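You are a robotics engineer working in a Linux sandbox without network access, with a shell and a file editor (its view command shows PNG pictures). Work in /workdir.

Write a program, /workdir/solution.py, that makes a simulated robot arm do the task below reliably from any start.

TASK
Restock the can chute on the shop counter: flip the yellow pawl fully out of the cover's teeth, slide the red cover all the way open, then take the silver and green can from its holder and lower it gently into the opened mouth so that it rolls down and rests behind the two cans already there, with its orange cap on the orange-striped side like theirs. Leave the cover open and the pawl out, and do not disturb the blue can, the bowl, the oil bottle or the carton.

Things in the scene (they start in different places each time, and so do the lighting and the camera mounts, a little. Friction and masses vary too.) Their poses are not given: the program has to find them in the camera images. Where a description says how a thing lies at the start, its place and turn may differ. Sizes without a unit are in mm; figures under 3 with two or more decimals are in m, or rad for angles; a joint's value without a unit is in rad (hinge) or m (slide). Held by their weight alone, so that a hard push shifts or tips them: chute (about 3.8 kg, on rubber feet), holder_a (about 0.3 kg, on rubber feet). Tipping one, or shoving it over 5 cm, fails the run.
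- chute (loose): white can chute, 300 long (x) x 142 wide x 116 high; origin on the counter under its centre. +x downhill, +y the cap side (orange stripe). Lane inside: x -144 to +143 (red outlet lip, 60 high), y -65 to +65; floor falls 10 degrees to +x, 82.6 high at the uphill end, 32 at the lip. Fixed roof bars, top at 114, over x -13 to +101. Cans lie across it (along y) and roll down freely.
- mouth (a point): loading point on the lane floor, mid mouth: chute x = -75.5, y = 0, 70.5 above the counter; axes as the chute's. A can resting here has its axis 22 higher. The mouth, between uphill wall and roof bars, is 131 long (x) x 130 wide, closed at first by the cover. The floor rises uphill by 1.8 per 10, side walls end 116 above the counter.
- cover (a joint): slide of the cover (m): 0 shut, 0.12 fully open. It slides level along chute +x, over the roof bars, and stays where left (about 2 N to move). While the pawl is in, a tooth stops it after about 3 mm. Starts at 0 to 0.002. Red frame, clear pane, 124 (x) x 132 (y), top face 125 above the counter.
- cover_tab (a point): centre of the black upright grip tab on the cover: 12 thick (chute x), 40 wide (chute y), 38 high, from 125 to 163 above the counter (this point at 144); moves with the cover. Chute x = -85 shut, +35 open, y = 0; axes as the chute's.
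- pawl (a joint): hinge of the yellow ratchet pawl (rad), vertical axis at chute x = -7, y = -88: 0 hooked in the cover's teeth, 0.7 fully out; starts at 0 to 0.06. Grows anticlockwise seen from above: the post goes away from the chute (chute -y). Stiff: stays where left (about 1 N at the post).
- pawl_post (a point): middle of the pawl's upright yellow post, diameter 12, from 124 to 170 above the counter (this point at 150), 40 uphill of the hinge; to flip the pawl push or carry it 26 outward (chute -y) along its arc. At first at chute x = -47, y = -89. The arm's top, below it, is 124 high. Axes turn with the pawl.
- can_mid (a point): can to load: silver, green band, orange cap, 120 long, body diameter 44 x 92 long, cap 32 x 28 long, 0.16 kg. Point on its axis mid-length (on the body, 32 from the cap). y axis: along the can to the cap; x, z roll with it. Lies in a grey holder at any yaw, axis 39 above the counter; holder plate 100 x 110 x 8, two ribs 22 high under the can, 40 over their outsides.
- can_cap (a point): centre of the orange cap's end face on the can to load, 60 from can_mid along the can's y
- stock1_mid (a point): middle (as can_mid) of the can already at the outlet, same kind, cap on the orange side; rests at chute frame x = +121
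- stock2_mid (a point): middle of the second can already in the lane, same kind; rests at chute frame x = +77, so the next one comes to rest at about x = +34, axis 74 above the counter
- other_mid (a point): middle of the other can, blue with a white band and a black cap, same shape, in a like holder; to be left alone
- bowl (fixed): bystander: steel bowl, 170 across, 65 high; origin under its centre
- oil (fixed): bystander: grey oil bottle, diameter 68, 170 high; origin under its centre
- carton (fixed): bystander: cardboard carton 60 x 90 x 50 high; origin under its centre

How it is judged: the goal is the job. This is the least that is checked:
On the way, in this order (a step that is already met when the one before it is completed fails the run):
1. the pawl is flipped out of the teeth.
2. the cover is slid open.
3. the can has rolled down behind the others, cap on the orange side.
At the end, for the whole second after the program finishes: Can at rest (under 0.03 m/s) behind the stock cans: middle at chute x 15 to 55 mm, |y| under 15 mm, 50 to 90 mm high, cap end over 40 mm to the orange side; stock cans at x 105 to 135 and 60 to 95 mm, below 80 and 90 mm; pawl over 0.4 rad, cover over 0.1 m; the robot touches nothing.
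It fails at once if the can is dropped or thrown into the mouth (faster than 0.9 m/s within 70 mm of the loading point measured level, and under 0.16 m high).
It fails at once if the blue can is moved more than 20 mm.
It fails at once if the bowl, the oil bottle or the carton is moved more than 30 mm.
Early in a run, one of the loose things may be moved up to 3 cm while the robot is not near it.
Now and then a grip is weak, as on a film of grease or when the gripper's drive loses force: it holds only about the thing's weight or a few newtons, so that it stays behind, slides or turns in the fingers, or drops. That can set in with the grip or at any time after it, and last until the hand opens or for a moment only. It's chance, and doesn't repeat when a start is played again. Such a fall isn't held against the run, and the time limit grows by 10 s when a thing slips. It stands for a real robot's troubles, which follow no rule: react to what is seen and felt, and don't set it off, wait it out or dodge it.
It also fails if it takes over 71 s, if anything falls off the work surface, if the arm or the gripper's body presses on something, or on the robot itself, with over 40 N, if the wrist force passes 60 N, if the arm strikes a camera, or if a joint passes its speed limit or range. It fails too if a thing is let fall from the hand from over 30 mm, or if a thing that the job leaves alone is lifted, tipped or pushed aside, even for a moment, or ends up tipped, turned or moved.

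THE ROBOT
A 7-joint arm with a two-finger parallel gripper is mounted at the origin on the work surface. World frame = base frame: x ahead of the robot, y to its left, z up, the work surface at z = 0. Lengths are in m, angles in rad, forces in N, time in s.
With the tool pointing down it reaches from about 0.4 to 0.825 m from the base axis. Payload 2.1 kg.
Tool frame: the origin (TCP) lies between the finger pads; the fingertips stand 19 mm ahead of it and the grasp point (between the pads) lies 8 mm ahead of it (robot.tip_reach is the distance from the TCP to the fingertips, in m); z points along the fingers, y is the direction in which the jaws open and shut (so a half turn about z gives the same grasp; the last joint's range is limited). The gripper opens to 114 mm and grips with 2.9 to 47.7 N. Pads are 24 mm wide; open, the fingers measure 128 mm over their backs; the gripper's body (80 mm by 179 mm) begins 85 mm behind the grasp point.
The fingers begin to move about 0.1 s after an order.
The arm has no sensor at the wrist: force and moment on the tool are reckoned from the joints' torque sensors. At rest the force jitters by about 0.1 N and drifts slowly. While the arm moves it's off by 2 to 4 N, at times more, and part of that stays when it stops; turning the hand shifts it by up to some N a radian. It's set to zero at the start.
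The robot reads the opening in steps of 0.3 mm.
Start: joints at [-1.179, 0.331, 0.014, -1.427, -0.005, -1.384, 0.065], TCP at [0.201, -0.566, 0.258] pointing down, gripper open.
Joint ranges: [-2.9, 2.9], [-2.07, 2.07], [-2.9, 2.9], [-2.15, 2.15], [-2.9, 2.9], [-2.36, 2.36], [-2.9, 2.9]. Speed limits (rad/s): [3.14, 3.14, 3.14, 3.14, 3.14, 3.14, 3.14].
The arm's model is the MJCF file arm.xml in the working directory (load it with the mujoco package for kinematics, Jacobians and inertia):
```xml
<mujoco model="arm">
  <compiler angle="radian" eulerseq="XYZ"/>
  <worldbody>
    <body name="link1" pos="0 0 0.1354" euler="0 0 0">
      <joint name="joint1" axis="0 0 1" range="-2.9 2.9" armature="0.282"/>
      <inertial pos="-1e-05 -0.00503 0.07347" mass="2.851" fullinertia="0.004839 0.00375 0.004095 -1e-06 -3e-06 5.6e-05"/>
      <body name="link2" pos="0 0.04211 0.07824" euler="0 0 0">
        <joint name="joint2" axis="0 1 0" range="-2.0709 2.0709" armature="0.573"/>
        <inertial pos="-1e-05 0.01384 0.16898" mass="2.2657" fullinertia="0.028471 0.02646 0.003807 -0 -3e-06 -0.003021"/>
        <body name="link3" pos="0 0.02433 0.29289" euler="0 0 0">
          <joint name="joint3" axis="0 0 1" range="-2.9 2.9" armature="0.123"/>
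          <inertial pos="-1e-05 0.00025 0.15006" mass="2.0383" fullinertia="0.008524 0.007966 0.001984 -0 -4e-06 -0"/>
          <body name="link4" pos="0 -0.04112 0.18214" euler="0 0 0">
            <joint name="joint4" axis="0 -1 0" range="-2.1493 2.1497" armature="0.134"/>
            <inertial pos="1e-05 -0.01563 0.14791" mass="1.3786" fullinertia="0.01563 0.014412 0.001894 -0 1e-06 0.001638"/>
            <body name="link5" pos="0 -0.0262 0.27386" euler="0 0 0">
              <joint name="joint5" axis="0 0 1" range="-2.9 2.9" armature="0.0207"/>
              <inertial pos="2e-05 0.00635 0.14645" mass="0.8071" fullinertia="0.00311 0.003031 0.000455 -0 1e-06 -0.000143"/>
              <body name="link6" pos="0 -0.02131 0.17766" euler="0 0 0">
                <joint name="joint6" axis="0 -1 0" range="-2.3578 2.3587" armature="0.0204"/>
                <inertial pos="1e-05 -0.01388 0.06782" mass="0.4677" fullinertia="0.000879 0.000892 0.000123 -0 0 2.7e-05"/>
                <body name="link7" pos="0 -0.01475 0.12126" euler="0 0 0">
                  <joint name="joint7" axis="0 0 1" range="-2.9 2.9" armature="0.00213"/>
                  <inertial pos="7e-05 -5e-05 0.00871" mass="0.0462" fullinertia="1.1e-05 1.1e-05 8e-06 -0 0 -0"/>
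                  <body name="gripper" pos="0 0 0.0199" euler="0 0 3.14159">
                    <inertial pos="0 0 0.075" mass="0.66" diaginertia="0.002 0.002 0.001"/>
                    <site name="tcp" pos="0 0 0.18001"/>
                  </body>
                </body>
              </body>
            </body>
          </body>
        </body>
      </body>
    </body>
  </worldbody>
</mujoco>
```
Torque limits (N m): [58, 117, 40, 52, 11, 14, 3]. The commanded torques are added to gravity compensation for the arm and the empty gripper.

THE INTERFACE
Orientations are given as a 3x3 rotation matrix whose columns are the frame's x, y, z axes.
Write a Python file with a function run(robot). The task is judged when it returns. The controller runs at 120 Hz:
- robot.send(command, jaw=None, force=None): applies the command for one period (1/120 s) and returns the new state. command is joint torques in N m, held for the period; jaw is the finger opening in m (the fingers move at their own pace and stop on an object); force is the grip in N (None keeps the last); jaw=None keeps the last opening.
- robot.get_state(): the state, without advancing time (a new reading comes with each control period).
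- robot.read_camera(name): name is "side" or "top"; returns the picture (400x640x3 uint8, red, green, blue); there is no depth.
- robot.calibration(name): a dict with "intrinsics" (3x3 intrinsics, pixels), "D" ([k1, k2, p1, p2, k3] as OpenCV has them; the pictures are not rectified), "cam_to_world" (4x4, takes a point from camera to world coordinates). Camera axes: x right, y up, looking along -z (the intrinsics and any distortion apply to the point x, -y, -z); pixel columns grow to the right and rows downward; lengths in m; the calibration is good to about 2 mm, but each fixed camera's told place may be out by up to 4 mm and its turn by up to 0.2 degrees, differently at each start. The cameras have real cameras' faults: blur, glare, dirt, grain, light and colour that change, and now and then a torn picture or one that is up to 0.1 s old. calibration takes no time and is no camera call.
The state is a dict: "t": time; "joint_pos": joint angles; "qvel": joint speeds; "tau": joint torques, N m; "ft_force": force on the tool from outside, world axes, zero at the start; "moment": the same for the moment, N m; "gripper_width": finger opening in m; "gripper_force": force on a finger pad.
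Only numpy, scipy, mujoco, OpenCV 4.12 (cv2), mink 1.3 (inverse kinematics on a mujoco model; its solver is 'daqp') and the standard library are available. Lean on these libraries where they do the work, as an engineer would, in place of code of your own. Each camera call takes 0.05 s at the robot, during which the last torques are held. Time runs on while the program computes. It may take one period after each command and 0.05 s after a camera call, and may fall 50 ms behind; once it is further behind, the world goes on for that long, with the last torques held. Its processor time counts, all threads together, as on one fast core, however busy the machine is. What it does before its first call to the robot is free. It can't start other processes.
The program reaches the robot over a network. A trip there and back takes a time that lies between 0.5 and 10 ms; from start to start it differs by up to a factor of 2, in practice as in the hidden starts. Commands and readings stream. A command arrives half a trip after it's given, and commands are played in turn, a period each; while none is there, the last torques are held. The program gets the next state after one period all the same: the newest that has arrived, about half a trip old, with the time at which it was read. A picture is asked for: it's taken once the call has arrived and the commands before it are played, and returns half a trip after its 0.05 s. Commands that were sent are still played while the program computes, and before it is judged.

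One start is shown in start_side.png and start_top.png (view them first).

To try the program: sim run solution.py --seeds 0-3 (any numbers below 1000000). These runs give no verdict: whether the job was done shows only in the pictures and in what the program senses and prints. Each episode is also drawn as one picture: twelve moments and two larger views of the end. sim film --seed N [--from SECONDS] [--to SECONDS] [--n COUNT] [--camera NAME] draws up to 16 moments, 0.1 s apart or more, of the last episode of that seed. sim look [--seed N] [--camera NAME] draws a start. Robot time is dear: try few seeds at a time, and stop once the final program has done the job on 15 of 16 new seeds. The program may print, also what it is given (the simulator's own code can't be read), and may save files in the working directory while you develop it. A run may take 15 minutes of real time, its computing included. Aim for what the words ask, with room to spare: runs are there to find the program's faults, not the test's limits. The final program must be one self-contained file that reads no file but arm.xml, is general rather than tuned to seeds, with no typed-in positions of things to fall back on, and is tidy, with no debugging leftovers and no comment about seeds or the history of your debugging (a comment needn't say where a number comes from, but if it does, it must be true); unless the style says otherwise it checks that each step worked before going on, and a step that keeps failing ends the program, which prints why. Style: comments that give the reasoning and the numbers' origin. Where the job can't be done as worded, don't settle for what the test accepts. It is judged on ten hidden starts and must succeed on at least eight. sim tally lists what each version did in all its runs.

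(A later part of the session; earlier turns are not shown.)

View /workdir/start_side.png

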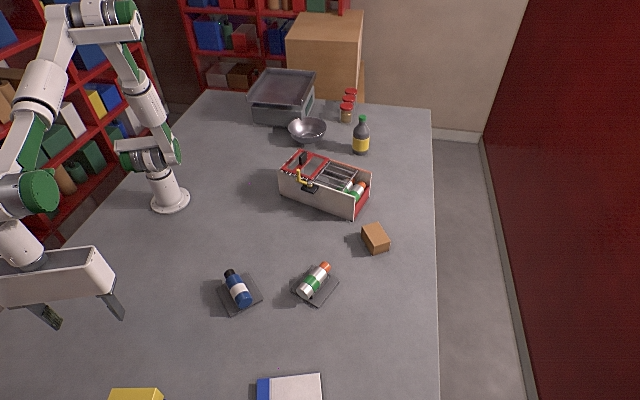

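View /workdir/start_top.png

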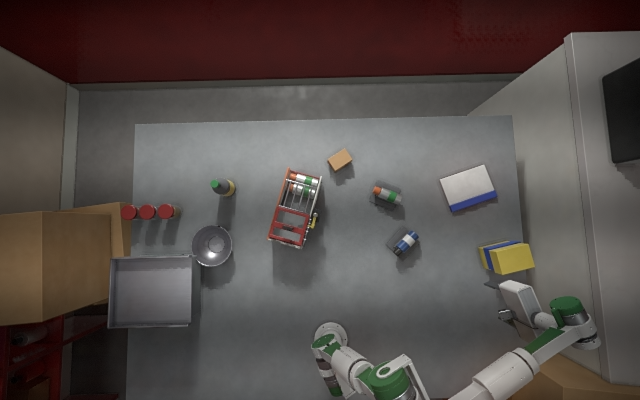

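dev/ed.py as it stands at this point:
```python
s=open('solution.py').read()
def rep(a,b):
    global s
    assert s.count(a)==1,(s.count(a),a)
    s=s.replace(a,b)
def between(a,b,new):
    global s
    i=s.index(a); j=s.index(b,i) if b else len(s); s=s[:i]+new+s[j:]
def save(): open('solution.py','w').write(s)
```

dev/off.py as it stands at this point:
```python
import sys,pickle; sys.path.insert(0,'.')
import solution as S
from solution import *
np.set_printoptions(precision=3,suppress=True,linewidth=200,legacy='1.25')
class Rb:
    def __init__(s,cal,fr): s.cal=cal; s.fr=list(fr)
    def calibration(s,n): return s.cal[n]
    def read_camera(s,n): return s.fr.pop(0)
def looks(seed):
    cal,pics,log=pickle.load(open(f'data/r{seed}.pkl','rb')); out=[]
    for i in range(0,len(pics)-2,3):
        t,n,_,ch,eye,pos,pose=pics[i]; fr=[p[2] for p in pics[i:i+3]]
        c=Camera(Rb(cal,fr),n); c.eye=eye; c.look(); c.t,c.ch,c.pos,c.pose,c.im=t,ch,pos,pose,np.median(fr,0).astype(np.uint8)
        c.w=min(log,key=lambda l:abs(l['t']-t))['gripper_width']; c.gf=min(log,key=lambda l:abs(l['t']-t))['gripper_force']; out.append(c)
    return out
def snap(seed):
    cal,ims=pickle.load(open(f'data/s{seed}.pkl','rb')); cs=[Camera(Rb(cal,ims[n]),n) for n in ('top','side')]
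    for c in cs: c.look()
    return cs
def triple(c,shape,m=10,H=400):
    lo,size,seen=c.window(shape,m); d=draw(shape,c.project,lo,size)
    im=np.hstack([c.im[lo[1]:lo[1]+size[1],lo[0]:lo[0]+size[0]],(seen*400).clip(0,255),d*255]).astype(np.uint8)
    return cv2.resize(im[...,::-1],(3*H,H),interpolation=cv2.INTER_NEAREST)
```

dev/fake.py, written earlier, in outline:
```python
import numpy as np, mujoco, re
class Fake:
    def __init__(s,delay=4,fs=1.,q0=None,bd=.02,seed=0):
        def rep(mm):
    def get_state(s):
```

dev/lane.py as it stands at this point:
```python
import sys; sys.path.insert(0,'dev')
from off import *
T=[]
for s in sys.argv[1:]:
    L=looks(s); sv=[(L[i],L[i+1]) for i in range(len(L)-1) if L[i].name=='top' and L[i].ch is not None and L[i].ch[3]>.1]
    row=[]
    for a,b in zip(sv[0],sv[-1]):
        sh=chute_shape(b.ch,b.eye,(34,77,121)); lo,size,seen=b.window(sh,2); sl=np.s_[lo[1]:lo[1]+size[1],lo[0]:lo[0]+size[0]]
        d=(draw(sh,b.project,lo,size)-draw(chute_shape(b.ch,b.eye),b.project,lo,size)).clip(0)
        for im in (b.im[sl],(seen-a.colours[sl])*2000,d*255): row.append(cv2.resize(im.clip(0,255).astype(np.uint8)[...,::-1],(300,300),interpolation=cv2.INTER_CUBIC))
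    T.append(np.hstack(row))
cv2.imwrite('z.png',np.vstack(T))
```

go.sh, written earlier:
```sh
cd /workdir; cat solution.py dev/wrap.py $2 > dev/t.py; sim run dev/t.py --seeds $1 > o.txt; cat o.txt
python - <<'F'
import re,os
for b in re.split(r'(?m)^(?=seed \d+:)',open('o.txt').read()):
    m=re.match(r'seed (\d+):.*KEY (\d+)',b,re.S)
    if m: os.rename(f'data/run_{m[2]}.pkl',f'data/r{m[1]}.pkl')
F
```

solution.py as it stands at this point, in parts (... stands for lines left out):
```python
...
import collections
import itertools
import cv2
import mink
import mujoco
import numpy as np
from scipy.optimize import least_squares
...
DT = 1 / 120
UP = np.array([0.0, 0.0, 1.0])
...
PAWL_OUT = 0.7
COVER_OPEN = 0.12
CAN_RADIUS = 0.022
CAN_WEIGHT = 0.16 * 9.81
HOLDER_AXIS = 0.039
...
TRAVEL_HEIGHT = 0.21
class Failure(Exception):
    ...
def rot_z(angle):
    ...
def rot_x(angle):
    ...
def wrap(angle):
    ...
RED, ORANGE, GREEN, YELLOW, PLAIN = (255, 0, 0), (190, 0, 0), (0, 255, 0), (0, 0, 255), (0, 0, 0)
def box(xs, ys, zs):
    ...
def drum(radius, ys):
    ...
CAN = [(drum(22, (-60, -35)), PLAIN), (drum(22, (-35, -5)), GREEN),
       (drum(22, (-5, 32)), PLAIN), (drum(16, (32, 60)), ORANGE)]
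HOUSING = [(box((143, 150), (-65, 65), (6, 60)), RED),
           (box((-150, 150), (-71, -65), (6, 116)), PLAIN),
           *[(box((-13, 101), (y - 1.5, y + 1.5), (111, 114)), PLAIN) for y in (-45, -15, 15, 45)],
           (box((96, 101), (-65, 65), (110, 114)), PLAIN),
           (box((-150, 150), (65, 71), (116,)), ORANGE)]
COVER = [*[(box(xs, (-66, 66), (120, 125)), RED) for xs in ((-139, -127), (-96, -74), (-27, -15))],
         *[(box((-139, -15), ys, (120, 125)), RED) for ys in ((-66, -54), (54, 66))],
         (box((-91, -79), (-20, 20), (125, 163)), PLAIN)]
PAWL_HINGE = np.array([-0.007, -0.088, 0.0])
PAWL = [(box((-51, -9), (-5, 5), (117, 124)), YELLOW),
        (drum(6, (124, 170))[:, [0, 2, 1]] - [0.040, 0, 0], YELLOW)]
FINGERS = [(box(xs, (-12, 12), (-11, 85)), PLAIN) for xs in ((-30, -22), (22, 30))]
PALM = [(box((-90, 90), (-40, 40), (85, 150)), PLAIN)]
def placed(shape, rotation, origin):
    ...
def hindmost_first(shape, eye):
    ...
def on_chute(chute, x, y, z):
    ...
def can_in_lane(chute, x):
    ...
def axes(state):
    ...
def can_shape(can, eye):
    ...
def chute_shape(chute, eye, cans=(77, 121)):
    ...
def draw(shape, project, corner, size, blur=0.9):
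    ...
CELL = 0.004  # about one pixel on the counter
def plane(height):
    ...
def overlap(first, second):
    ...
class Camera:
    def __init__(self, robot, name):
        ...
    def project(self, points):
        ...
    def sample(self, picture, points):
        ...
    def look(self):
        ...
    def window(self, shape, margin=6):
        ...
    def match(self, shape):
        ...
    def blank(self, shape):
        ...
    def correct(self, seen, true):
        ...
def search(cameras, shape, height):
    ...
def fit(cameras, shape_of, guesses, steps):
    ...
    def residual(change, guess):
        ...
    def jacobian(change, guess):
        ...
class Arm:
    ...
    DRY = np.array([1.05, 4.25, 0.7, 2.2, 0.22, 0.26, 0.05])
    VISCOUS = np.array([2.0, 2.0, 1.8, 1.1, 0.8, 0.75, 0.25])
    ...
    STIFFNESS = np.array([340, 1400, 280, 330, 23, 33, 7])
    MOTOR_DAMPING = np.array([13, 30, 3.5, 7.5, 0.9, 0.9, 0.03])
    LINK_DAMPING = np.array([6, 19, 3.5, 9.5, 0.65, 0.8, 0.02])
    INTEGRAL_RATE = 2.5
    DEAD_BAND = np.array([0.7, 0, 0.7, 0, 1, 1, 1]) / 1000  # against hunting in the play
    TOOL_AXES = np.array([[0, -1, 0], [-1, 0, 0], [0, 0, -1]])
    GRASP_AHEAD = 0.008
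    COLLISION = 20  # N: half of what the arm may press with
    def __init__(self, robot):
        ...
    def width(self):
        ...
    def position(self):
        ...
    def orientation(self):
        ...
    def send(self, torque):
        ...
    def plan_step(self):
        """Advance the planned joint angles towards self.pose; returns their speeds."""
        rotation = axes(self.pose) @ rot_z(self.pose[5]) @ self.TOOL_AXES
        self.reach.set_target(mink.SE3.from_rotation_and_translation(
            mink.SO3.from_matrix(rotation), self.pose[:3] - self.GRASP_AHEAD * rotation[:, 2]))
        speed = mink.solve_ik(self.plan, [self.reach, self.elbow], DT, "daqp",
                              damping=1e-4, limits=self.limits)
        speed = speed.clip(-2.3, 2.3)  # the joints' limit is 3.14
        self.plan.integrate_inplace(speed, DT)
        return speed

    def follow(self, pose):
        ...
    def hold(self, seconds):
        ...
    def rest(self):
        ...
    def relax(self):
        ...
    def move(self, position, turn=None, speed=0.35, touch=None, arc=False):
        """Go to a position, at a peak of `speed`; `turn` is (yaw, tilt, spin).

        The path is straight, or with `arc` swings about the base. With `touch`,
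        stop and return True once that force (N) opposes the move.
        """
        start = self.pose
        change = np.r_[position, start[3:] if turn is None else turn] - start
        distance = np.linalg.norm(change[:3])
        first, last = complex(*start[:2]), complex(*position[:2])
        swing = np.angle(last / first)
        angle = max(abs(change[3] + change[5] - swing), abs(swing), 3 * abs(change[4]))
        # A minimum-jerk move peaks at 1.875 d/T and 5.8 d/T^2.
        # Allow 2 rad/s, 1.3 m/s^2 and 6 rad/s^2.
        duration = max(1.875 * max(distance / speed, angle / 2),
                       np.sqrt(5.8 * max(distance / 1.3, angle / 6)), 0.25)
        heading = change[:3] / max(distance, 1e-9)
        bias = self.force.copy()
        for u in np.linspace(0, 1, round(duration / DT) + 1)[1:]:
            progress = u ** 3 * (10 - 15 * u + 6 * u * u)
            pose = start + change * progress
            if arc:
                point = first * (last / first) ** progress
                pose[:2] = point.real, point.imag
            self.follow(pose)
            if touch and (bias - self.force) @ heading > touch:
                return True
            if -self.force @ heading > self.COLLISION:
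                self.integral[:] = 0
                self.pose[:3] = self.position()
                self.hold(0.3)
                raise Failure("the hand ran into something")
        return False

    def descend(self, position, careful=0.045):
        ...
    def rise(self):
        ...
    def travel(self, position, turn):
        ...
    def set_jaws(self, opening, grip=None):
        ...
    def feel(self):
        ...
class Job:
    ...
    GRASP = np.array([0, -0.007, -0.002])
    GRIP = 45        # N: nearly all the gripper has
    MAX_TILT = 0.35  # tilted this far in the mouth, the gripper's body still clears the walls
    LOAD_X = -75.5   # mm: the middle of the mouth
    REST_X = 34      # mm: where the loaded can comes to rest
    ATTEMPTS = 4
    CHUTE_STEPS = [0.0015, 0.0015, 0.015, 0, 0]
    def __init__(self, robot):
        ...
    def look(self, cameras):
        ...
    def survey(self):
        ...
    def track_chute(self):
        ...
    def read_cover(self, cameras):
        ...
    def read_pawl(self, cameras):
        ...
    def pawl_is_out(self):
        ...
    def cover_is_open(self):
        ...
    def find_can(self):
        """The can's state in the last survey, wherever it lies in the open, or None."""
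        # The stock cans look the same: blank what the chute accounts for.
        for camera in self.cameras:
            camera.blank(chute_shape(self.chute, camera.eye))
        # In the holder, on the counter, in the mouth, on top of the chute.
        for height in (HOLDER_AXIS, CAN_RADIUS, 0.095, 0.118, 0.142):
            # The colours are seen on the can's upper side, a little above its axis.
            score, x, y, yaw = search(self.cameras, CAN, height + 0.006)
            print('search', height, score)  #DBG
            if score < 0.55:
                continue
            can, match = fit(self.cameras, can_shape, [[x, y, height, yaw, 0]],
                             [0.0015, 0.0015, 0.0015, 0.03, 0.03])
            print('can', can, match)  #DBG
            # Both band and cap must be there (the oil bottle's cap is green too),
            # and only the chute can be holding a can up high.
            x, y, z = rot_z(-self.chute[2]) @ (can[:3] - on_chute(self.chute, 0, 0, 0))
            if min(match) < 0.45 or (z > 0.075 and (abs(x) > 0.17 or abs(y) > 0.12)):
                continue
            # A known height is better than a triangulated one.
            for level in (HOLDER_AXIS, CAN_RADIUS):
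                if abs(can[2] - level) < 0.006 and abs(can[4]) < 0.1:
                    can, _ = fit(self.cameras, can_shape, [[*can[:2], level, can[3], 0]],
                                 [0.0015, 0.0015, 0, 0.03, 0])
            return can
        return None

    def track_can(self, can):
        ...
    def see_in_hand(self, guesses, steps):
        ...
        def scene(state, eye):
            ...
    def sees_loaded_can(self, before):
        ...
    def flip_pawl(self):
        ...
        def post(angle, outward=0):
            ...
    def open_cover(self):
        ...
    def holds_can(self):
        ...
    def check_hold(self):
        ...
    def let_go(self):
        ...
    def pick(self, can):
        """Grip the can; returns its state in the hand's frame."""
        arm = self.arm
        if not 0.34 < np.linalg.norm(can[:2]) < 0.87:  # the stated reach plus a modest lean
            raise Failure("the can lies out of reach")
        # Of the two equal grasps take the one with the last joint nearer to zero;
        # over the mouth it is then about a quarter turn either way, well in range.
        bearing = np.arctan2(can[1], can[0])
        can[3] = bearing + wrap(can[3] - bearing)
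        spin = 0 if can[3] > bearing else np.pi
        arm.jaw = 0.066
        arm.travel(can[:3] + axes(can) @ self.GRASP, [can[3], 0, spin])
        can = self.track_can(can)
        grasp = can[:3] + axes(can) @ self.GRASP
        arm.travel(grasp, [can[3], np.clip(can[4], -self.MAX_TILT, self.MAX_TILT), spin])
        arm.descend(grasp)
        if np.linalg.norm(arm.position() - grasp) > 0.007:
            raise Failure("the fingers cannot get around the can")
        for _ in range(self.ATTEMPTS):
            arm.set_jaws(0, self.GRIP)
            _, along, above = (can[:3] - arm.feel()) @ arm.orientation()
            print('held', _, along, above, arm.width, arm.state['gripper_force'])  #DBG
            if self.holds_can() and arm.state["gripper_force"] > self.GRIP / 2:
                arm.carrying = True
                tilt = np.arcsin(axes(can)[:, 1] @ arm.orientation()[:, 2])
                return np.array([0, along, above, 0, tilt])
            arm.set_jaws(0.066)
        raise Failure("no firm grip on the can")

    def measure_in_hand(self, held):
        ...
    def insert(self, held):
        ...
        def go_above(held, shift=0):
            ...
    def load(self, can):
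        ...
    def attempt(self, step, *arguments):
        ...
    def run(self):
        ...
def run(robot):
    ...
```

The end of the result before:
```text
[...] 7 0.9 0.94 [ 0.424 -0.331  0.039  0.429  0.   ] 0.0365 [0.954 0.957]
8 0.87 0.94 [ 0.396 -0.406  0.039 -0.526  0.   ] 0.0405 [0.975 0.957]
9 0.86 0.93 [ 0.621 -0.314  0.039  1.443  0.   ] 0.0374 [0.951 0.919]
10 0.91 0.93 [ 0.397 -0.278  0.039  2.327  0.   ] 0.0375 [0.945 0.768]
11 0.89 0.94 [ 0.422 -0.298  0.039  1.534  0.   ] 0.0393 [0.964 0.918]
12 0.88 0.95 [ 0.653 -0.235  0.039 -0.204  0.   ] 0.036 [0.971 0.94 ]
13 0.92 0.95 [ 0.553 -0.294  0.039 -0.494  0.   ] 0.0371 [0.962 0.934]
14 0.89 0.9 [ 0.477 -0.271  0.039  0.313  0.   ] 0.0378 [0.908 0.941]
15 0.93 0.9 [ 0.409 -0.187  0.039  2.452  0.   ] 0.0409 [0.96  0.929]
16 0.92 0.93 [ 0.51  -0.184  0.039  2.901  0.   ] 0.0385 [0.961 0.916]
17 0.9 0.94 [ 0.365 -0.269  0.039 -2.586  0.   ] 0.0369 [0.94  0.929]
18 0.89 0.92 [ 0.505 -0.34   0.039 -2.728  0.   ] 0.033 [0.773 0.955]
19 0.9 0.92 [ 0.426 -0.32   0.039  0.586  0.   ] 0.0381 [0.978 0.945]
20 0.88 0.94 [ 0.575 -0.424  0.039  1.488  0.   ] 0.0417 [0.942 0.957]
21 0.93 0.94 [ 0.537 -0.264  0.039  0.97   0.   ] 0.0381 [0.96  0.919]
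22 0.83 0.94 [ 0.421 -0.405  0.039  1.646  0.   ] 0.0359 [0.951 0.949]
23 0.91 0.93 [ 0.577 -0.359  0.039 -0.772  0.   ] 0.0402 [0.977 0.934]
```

```bash
cd /workdir; python - <<'E'
import sys; sys.path.insert(0,'dev')
from ed import *
rep('''        heading = change[:3]''','''        # Near full stretch a small move of the hand is a large one of the elbow.
        duration *= np.interp(max(abs(first), abs(last)), [0.72, 0.83], [1, 2])
        heading = change[:3]''')
rep("< 0.87:  # the stated reach plus a modest lean","< 0.83:  # the stated reach, and nearer by leaning")
rep("speed.clip(-2.3, 2.3)","speed.clip(-2.1, 2.1)")
rep('''            for level in (HOLDER_AXIS, CAN_RADIUS):
                if abs(can[2] - level) < 0.006 and abs(can[4]) < 0.1:''','''            for level, tolerance in ((HOLDER_AXIS, 0.008), (CAN_RADIUS, 0.005)):
                if abs(can[2] - level) < tolerance and abs(can[4]) < 0.12:''')
save()
E
OMP_NUM_THREADS=1 python - <<'E'
import sys,time; sys.path.insert(0,'dev')
from off import *
from fake import Fake
r=Fake(delay=5); a=Arm(r); V=[]; sd=r.send
def send(*x,**k): s=sd(*x,**k); V.append(abs(s['qvel']).max()); return s
r.send=send
for p,t in (([.34,0,.02],[-1,0,np.pi]),([.83,0,.02],[.5,0,0]),([.45,.1,.09],[0,.35,0]),([.7,-.44,.02],[1.5,0,0]),([.2,-.56,.25],[.34,0,0])):
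    V.clear(); a.travel(p,t); a.descend(np.array(p)); a.hold(.2); print(a.state['joint_pos'],a.position(),a.orientation()[:,2],round(max(V),2))
E
bash dev/go.sh 3-6 | grep -v -e search -e ' survey ' ;  python dev/lane.py 3 4 5 6
```

View /workdir/z.png

```text
[ 0.091  0.302 -0.036 -2.1    0.072 -1.061 -0.563] [0.339 0.001 0.021] [ 0.316 -0.035  0.948] 1.47
[ 0.045  0.984  0.    -0.869 -0.001 -1.289  1.114] [ 0.83  -0.     0.022] [0.    0.001 1.   ] 1.03
[ 0.046  0.2    0.001 -2.005  0.43  -0.965  1.366] [0.45 0.1  0.09] [-0.    -0.343  0.939] 0.92
[-0.518  0.976  0.    -0.885 -0.    -1.278 -0.444] [ 0.7   -0.441  0.022] [-0.003  0.002  1.   ] 0.88
[-1.164  0.32  -0.    -1.438  0.001 -1.383  0.063] [ 0.201 -0.559  0.251] [-0.001 -0.     1.   ] 0.56
seed 3: ran (38.29 s, 2.66 s of it while the program computed)
  peaks (forces smoothed over 0.04 s; joint_speed as a share of its limit): {'wrist_N': 10.46, 'joint_speed': 0.65}
  printed:
    3.1 track [ 0.0001 -0.      0.0001  0.      0.    ] 0.91
    8.5 pawl 0.7326
    10.7 tab 0.0029 0.0398 19.974
    15.7 stop -0.0023 0.018 0.0125 20.8881
    19.3 state [0.4794 0.1897 0.0764 0.1196 0.7093]
    19.3 can [ 0.4181 -0.4102  0.0429  2.4892 -0.0202] [0.9711 0.9602]
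    21.7 trackcan [-0.0005  0.0014  0.     -0.0077  0.    ] [0.9703 0.9758]
    24.9 held -0.0005 0.0069 0.0014 0.0434 44.9917
    28.5 inhand [ 0.0017 -0.0047  0.      0.     -0.0209] [0.8419 0.9163] 0.0434 44.9912
    30.6 down False [ 0.0003 -0.0009 -0.0001] 0.0434 44.9912
    34.8 state [0.4794 0.1897 0.0764 0.12   0.7279]
    34.8 can [0.6365 0.4021 0.1559 1.8765 0.0657] [0.0016 0.6752]
    34.8 lane [20.7099 36.6979] [15.9339  1.4411]
    34.8 Done: pawl out, cover open, and the can seen behind the other two.
    36.8 KEY 491288
seed 4: ran (36.84 s, 2.92 s of it while the program computed)
  peaks (forces smoothed over 0.04 s; joint_speed as a share of its limit): {'wrist_N': 11.74, 'joint_speed': 0.68}
  printed:
    2.9 track [ 0.0001  0.0002 -0.0024  0.      0.    ] 0.9267
    8.5 pawl 0.7046
    10.7 tab -0.0001 0.0398 19.9998
    15.7 stop 0.001 0.018 0.0125 20.6041
    19.1 state [ 0.5719  0.0968 -0.25    0.1194  0.6786]
    19.1 can [ 0.5322 -0.2212  0.0366 -0.5149 -0.0271] [0.8973 0.9281]
    21.6 trackcan [ 0.0002 -0.0014  0.      0.0056  0.    ] [0.9083 0.9157]
    24.8 held 0.0003 0.0074 0.0014 0.0434 44.9984
    27.1 inhand [ 0.0006 -0.0006  0.      0.      0.0666] [0.6801 0.7733] 0.0434 44.9982
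    29.2 down False [-0.0002  0.0004  0.    ] 0.0434 44.9981
    33.3 state [ 0.5719  0.0968 -0.25    0.1199  0.6886]
    33.3 can [ 0.678   0.4483  0.1498 -1.4285 -0.3009] [0.     0.6289]
    33.3 lane [28.7718 47.3196] [14.4848 33.088 ]
    33.3 Done: pawl out, cover open, and the can seen behind the other two.
    35.4 KEY 469599
seed 5: ran (38.93 s, 2.8 s of it while the program computed)
  peaks (forces smoothed over 0.04 s; joint_speed as a share of its limit): {'wrist_N': 10.4, 'joint_speed': 0.7}
  printed:
    3.2 track [-0.0002 -0.0002  0.0073  0.      0.    ] 0.9125
    8.6 pawl 0.7018
    10.8 tab -0.0012 0.0398 19.994
    15.8 stop 0.0009 0.018 0.0125 20.7051
    19.5 state [ 0.5029  0.2331 -0.1125  0.119   0.668 ]
    19.5 can [ 0.4832 -0.1717  0.0376  1.9024  0.0065] [0.8265 0.9524]
    22.0 trackcan [ 0.001  -0.0005  0.      0.0045  0.    ] [0.856  0.9728]
    25.2 held -0.0004 0.0073 0.0014 0.0434 44.9978
    29.0 inhand [ 0.001  -0.0035  0.      0.     -0.0175] [1.     0.9555] 0.0434 44.9974
    31.1 down False [ 0.0006 -0.0003 -0.0001] 0.0434 44.9976
    35.4 state [ 0.5029  0.2331 -0.1125  0.1197  0.6947]
    35.4 can [ 0.6649  0.4467  0.1674 -1.5935  0.3584] [0.     0.7229]
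    35.4 lane [16.8894 36.4849] [29.9387 34.6672]
    35.4 Done: pawl out, cover open, and the can seen behind the other two.
    37.5 KEY 478192
seed 6: ran (37.53 s, 2.78 s of it while the program computed)
  peaks (forces smoothed over 0.04 s; joint_speed as a share of its limit): {'wrist_N': 11.0, 'joint_speed': 0.68}
  printed:
    2.9 track [ 0.0001 -0.     -0.0002  0.      0.    ] 0.8937
    8.5 pawl 0.6786
    10.6 tab -0.0024 0.0398 19.9925
    15.7 stop -0.0015 0.018 0.0125 20.8917
    19.1 state [ 0.5404  0.0951 -0.0562  0.1195  0.662 ]
    19.1 can [ 0.5208 -0.2279  0.0396  1.6316 -0.0322] [0.9504 0.9326]
    21.6 trackcan [ 0.0006  0.0001  0.     -0.0056  0.    ] [0.9538 0.9429]
    24.8 held 0.0015 0.0072 0.0013 0.0434 44.9982
    28.1 inhand [ 0.0003 -0.0027  0.      0.     -0.0542] [1.     0.8532] 0.0434 44.9982
    30.1 down False [ 0.0002 -0.0004 -0.0001] 0.0434 44.9982
    34.1 state [ 0.5404  0.0951 -0.0562  0.12    0.6886]
    34.1 can [ 0.7283  0.4481  0.151  -1.4661 -0.0538] [0.     0.6076]
    34.1 lane [ 7.8756 19.1486] [ 6.7904 42.7666]
    34.1 Done: pawl out, cover open, and the can seen behind the other two.
    36.1 KEY 505951
seed 3 drawn, picture: /workdir/pics/film_36_3.png
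seed 4 drawn, picture: /workdir/pics/film_36_4.png
seed 5 drawn, picture: /workdir/pics/film_36_5.png
seed 6 drawn, picture: /workdir/pics/film_36_6.png
4 run
```

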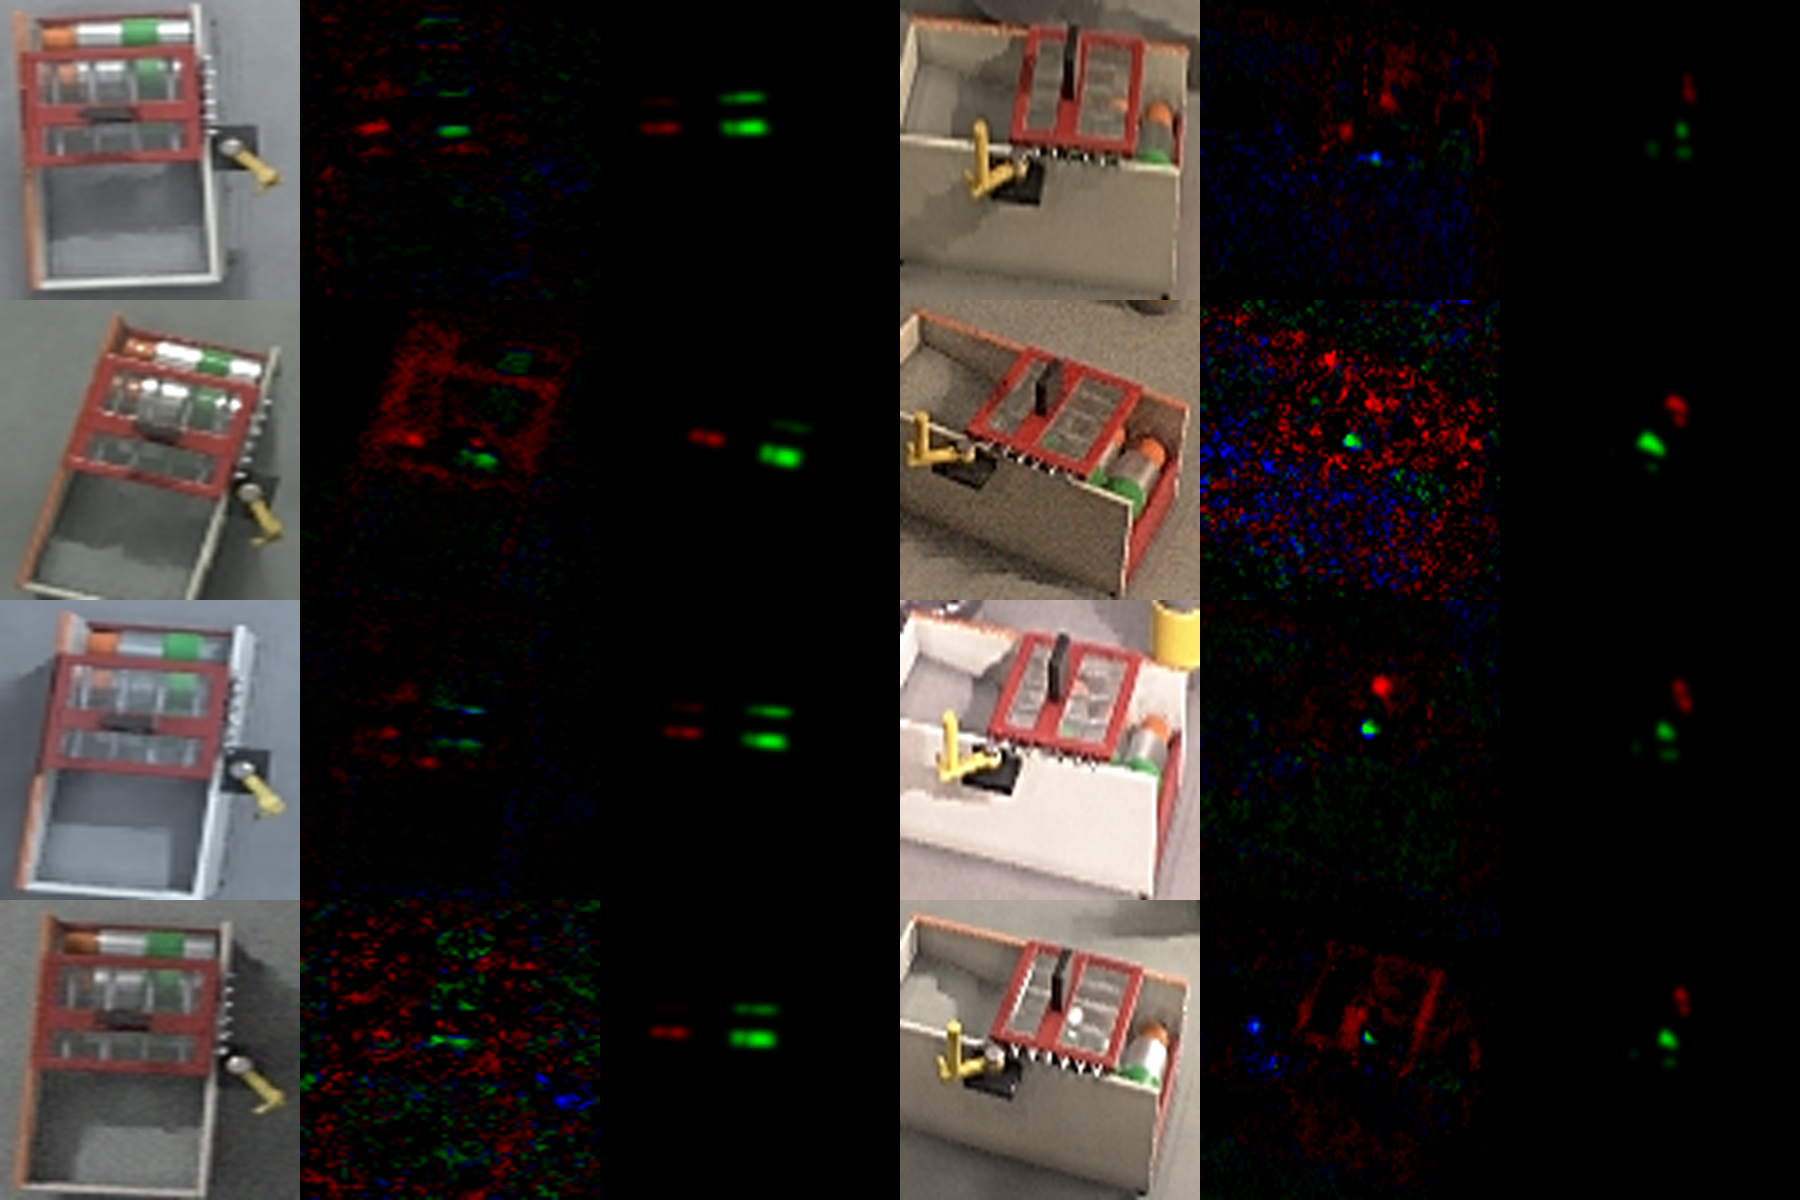

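```bash
cd /workdir; cat > dev/f_weak.py <<'E'
def _fault(s,a,jaw,force):
    if a.carrying and not hasattr(s,'t0'): s.t0=s.t
    if hasattr(s,'t0') and 1.7<s.t-s.t0<5 and a.carrying: return jaw,2.9
    return jaw,force
E
cat > dev/f_table.py <<'E'
_ins=Job.insert
def _insert(s,held):
    Job.insert=_ins; a=s.arm; p=on_chute(s.chute,-40,-175,20)
    a.travel(p,[s.chute[2]+(1.2 if a.pose[5]==0 else -1.2),0,a.pose[5]]); print('put',a.descend(p),a.position()); s.let_go(); raise Failure('TEST on counter')
Job.insert=_insert
E
cat > dev/f_tilt.py <<'E'
_tc=Job.track_can
def _t(s,can):
    Job.track_can=_tc; can=_tc(s,can).copy(); can[:3]+=axes(can)[:,1]*.009; can[4]=.3; return can
Job.track_can=_t
E
cat > dev/f_rim.py <<'E'
_tc=Job.track_can
def _t(s,can):
    Job.track_can=_tc; can=_tc(s,can).copy(); can[:3]-=axes(can)[:,1]*.0075; return can
Job.track_can=_t
E
for x in "7 weak" "8 table" "9 tilt" "10 rim"; do set -- $x; bash dev/go.sh $1 dev/f_$2.py | grep -v -e ' survey ' -e ' tab ' -e ' stop '; done
```

```text
seed 7: ran (37.37 s, 2.71 s of it while the program computed)
  peaks (forces smoothed over 0.04 s; joint_speed as a share of its limit): {'wrist_N': 12.08, 'joint_speed': 0.7}
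  printed:
    3.1 track [ 0.0001 -0.0002 -0.0028  0.      0.    ] 0.9329
    8.6 pawl 0.7
    19.4 state [ 0.523   0.2103 -0.1523  0.1193  0.6627]
    19.4 search 0.039 0.8925
    19.4 can [ 0.4243 -0.3317  0.0369  0.4382 -0.0505] [0.9557 0.9599]
    21.6 trackcan [ 0.0002 -0.0007  0.      0.0011  0.    ] [0.947  0.9573]
    24.8 held 0.0015 0.0067 0.0014 0.0434 44.9129
    27.5 inhand [ 0.0012 -0.0047  0.      0.     -0.0097] [1.     0.9343] 0.044 2.8921
    29.6 down False [0.0002 0.0004 0.0002] 0.044 2.8922
    33.9 state [ 0.523   0.2103 -0.1523  0.1199  0.6832]
    33.9 search 0.039 0.3665
    33.9 search 0.022 0.3575
    33.9 search 0.095 0.3143
    33.9 search 0.118 0.3659
    33.9 search 0.142 0.6656
    33.9 can [ 0.6515  0.4633  0.1523 -1.2517 -0.1889] [0.     0.6698]
    33.9 lane [24.435  43.4819] [12.9263 25.3805]
    33.9 Done: pawl out, cover open, and the can seen behind the other two.
    35.9 KEY 467059
seed 7 drawn, picture: /workdir/pics/film_37_7.png
1 run
seed 8: ran (55.73 s, 3.77 s of it while the program computed)
  peaks (forces smoothed over 0.04 s; joint_speed as a share of its limit): {'wrist_N': 12.15, 'joint_speed': 0.68}
  printed:
    3.1 track [ 0.     -0.     -0.0032  0.      0.    ] 0.9033
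    8.6 pawl 0.728
    19.5 state [0.5438 0.2135 0.2073 0.1197 0.7169]
    19.5 search 0.039 0.9324
    19.5 can [ 0.3964 -0.4048  0.0393 -0.5176 -0.0398] [0.9761 0.9588]
    21.7 trackcan [-0.0004  0.0003  0.     -0.0085  0.    ] [0.9738 0.965 ]
    24.9 held 0.0005 0.0057 0.0014 0.0434 44.9583
    28.6 put True [0.5411 0.0332 0.0656]
    30.0 load failed: TEST on counter
    32.6 state [0.5438 0.2135 0.2073 0.1197 0.6626]
    32.6 search 0.039 0.8464
    32.6 can [ 0.5133  0.0381  0.0223  1.405  -0.0196] [0.9642 0.9409]
    35.4 trackcan [ 0.0003  0.0004  0.     -0.0037  0.    ] [0.9574 0.9098]
    36.7 load failed: the fingers cannot get around the can
    39.5 state [0.5438 0.2135 0.2073 0.1196 0.7079]
    39.5 search 0.039 0.8394
    39.5 can [ 0.5131  0.0385  0.0216  1.4012 -0.0162] [0.9626 0.9423]
    42.1 trackcan [ 0.0007  0.0004  0.     -0.0059  0.    ] [0.9571 0.9095]
    43.5 load failed: the fingers cannot get around the can
    46.2 state [0.5438 0.2135 0.2073 0.1195 0.7197]
    46.2 search 0.039 0.8416
    46.2 can [ 0.5131  0.0383  0.0217  1.4026 -0.0159] [0.9621 0.94  ]
    49.0 trackcan [0.0006 0.0009 0.     0.0054 0.    ] [0.9551 0.9063]
    50.3 load failed: the fingers cannot get around the can
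    53.1 state [0.5438 0.2135 0.2073 0.1197 0.725 ]
    53.1 search 0.039 0.8416
    53.1 can [ 0.513   0.0381  0.0221  1.3995 -0.0195] [0.9645 0.9408]
    53.1 Stopped: load keeps failing: the fingers cannot get around the can.
    54.2 KEY 497783
seed 8 drawn, picture: /workdir/pics/film_38_8.png
1 run
seed 9: ran (41.75 s, 2.65 s of it while the program computed)
  peaks (forces smoothed over 0.04 s; joint_speed as a share of its limit): {'wrist_N': 12.47, 'joint_speed': 0.65}
  printed:
    2.9 track [ 0.0001 -0.     -0.0001  0.      0.    ] 0.8889
    8.4 pawl 0.754
    19.2 state [0.578  0.1351 0.204  0.1197 0.7075]
    19.2 search 0.039 0.9608
    19.2 can [ 0.6191 -0.3163  0.038   1.4426 -0.0085] [0.9559 0.9233]
    21.7 trackcan [0.0014 0.0006 0.     0.0003 0.    ] [0.9712 0.9589]
    25.6 held 0.0001 0.0069 0.0012 0.0434 44.9262
    28.5 inhand [ 0.0002 -0.0086  0.      0.     -0.3298] [1.     0.8935] 0.0434 44.9266
    30.5 broadside [ 0.     -0.0008  0.005   0.     -0.2522] [0.8638 0.8191]
    34.2 down False [0.0006 0.0003 0.0018] 0.0434 44.9277
    38.3 state [0.578  0.1351 0.204  0.1198 0.7155]
    38.3 search 0.039 0.3207
    38.3 search 0.022 0.3337
    38.3 search 0.095 0.2422
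    38.3 search 0.118 0.3746
    38.3 search 0.142 0.6951
    38.3 can [0.6747 0.4412 0.1561 1.6131 0.1491] [0.0229 0.6618]
    38.3 lane [11.3283  8.942 ] [10.3986  8.7873]
    38.3 Done: pawl out, cover open, and the can seen behind the other two.
    40.2 KEY 476411
seed 9 drawn, picture: /workdir/pics/film_39_9.png
1 run
seed 10: ran (45.09 s, 2.87 s of it while the program computed)
  peaks (forces smoothed over 0.04 s; joint_speed as a share of its limit): {'wrist_N': 11.5, 'joint_speed': 0.7}
  printed:
    3.0 track [ 0.     -0.0002  0.0008  0.      0.    ] 0.9213
    8.6 pawl 0.7189
    19.3 state [ 0.5087  0.1609 -0.2065  0.1193  0.6797]
    19.3 search 0.039 0.7862
    19.3 can [ 0.3993 -0.2821  0.0387  2.3143 -0.0409] [0.9531 0.7626]
    21.6 trackcan [ 0.0002 -0.0007  0.     -0.0063  0.    ] [0.9396 0.7926]
    24.8 held -0.0003 0.0075 0.0016 0.0434 44.9977
    29.2 inhand [0.001 0.005 0.    0.    0.085] [1.     0.7384] 0.0434 44.9976
    30.5 down True [ 0.0011 -0.0003  0.0361] 0.0434 45.0052
    33.3 broadside [ 0.      0.0152  0.0038  0.     -0.0274] [0.9675 0.945 ]
    37.2 down True [0.0012 0.0001 0.0032] 0.0434 44.993
    41.5 state [ 0.5087  0.1609 -0.2065  0.1199  0.6971]
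    41.5 search 0.039 0.4203
    41.5 search 0.022 0.4055
    41.5 search 0.095 0.357
    41.5 search 0.118 0.3795
    41.5 search 0.142 0.6701
    41.5 can [ 0.6928  0.4529  0.1523 -1.499  -0.0647] [0.     0.6492]
    41.5 lane [24.4335 19.1678] [11.9535 54.2452]
    41.5 Done: pawl out, cover open, and the can seen behind the other two.
    43.5 KEY 504038
seed 10 drawn, picture: /workdir/pics/film_40_10.png
1 run
```

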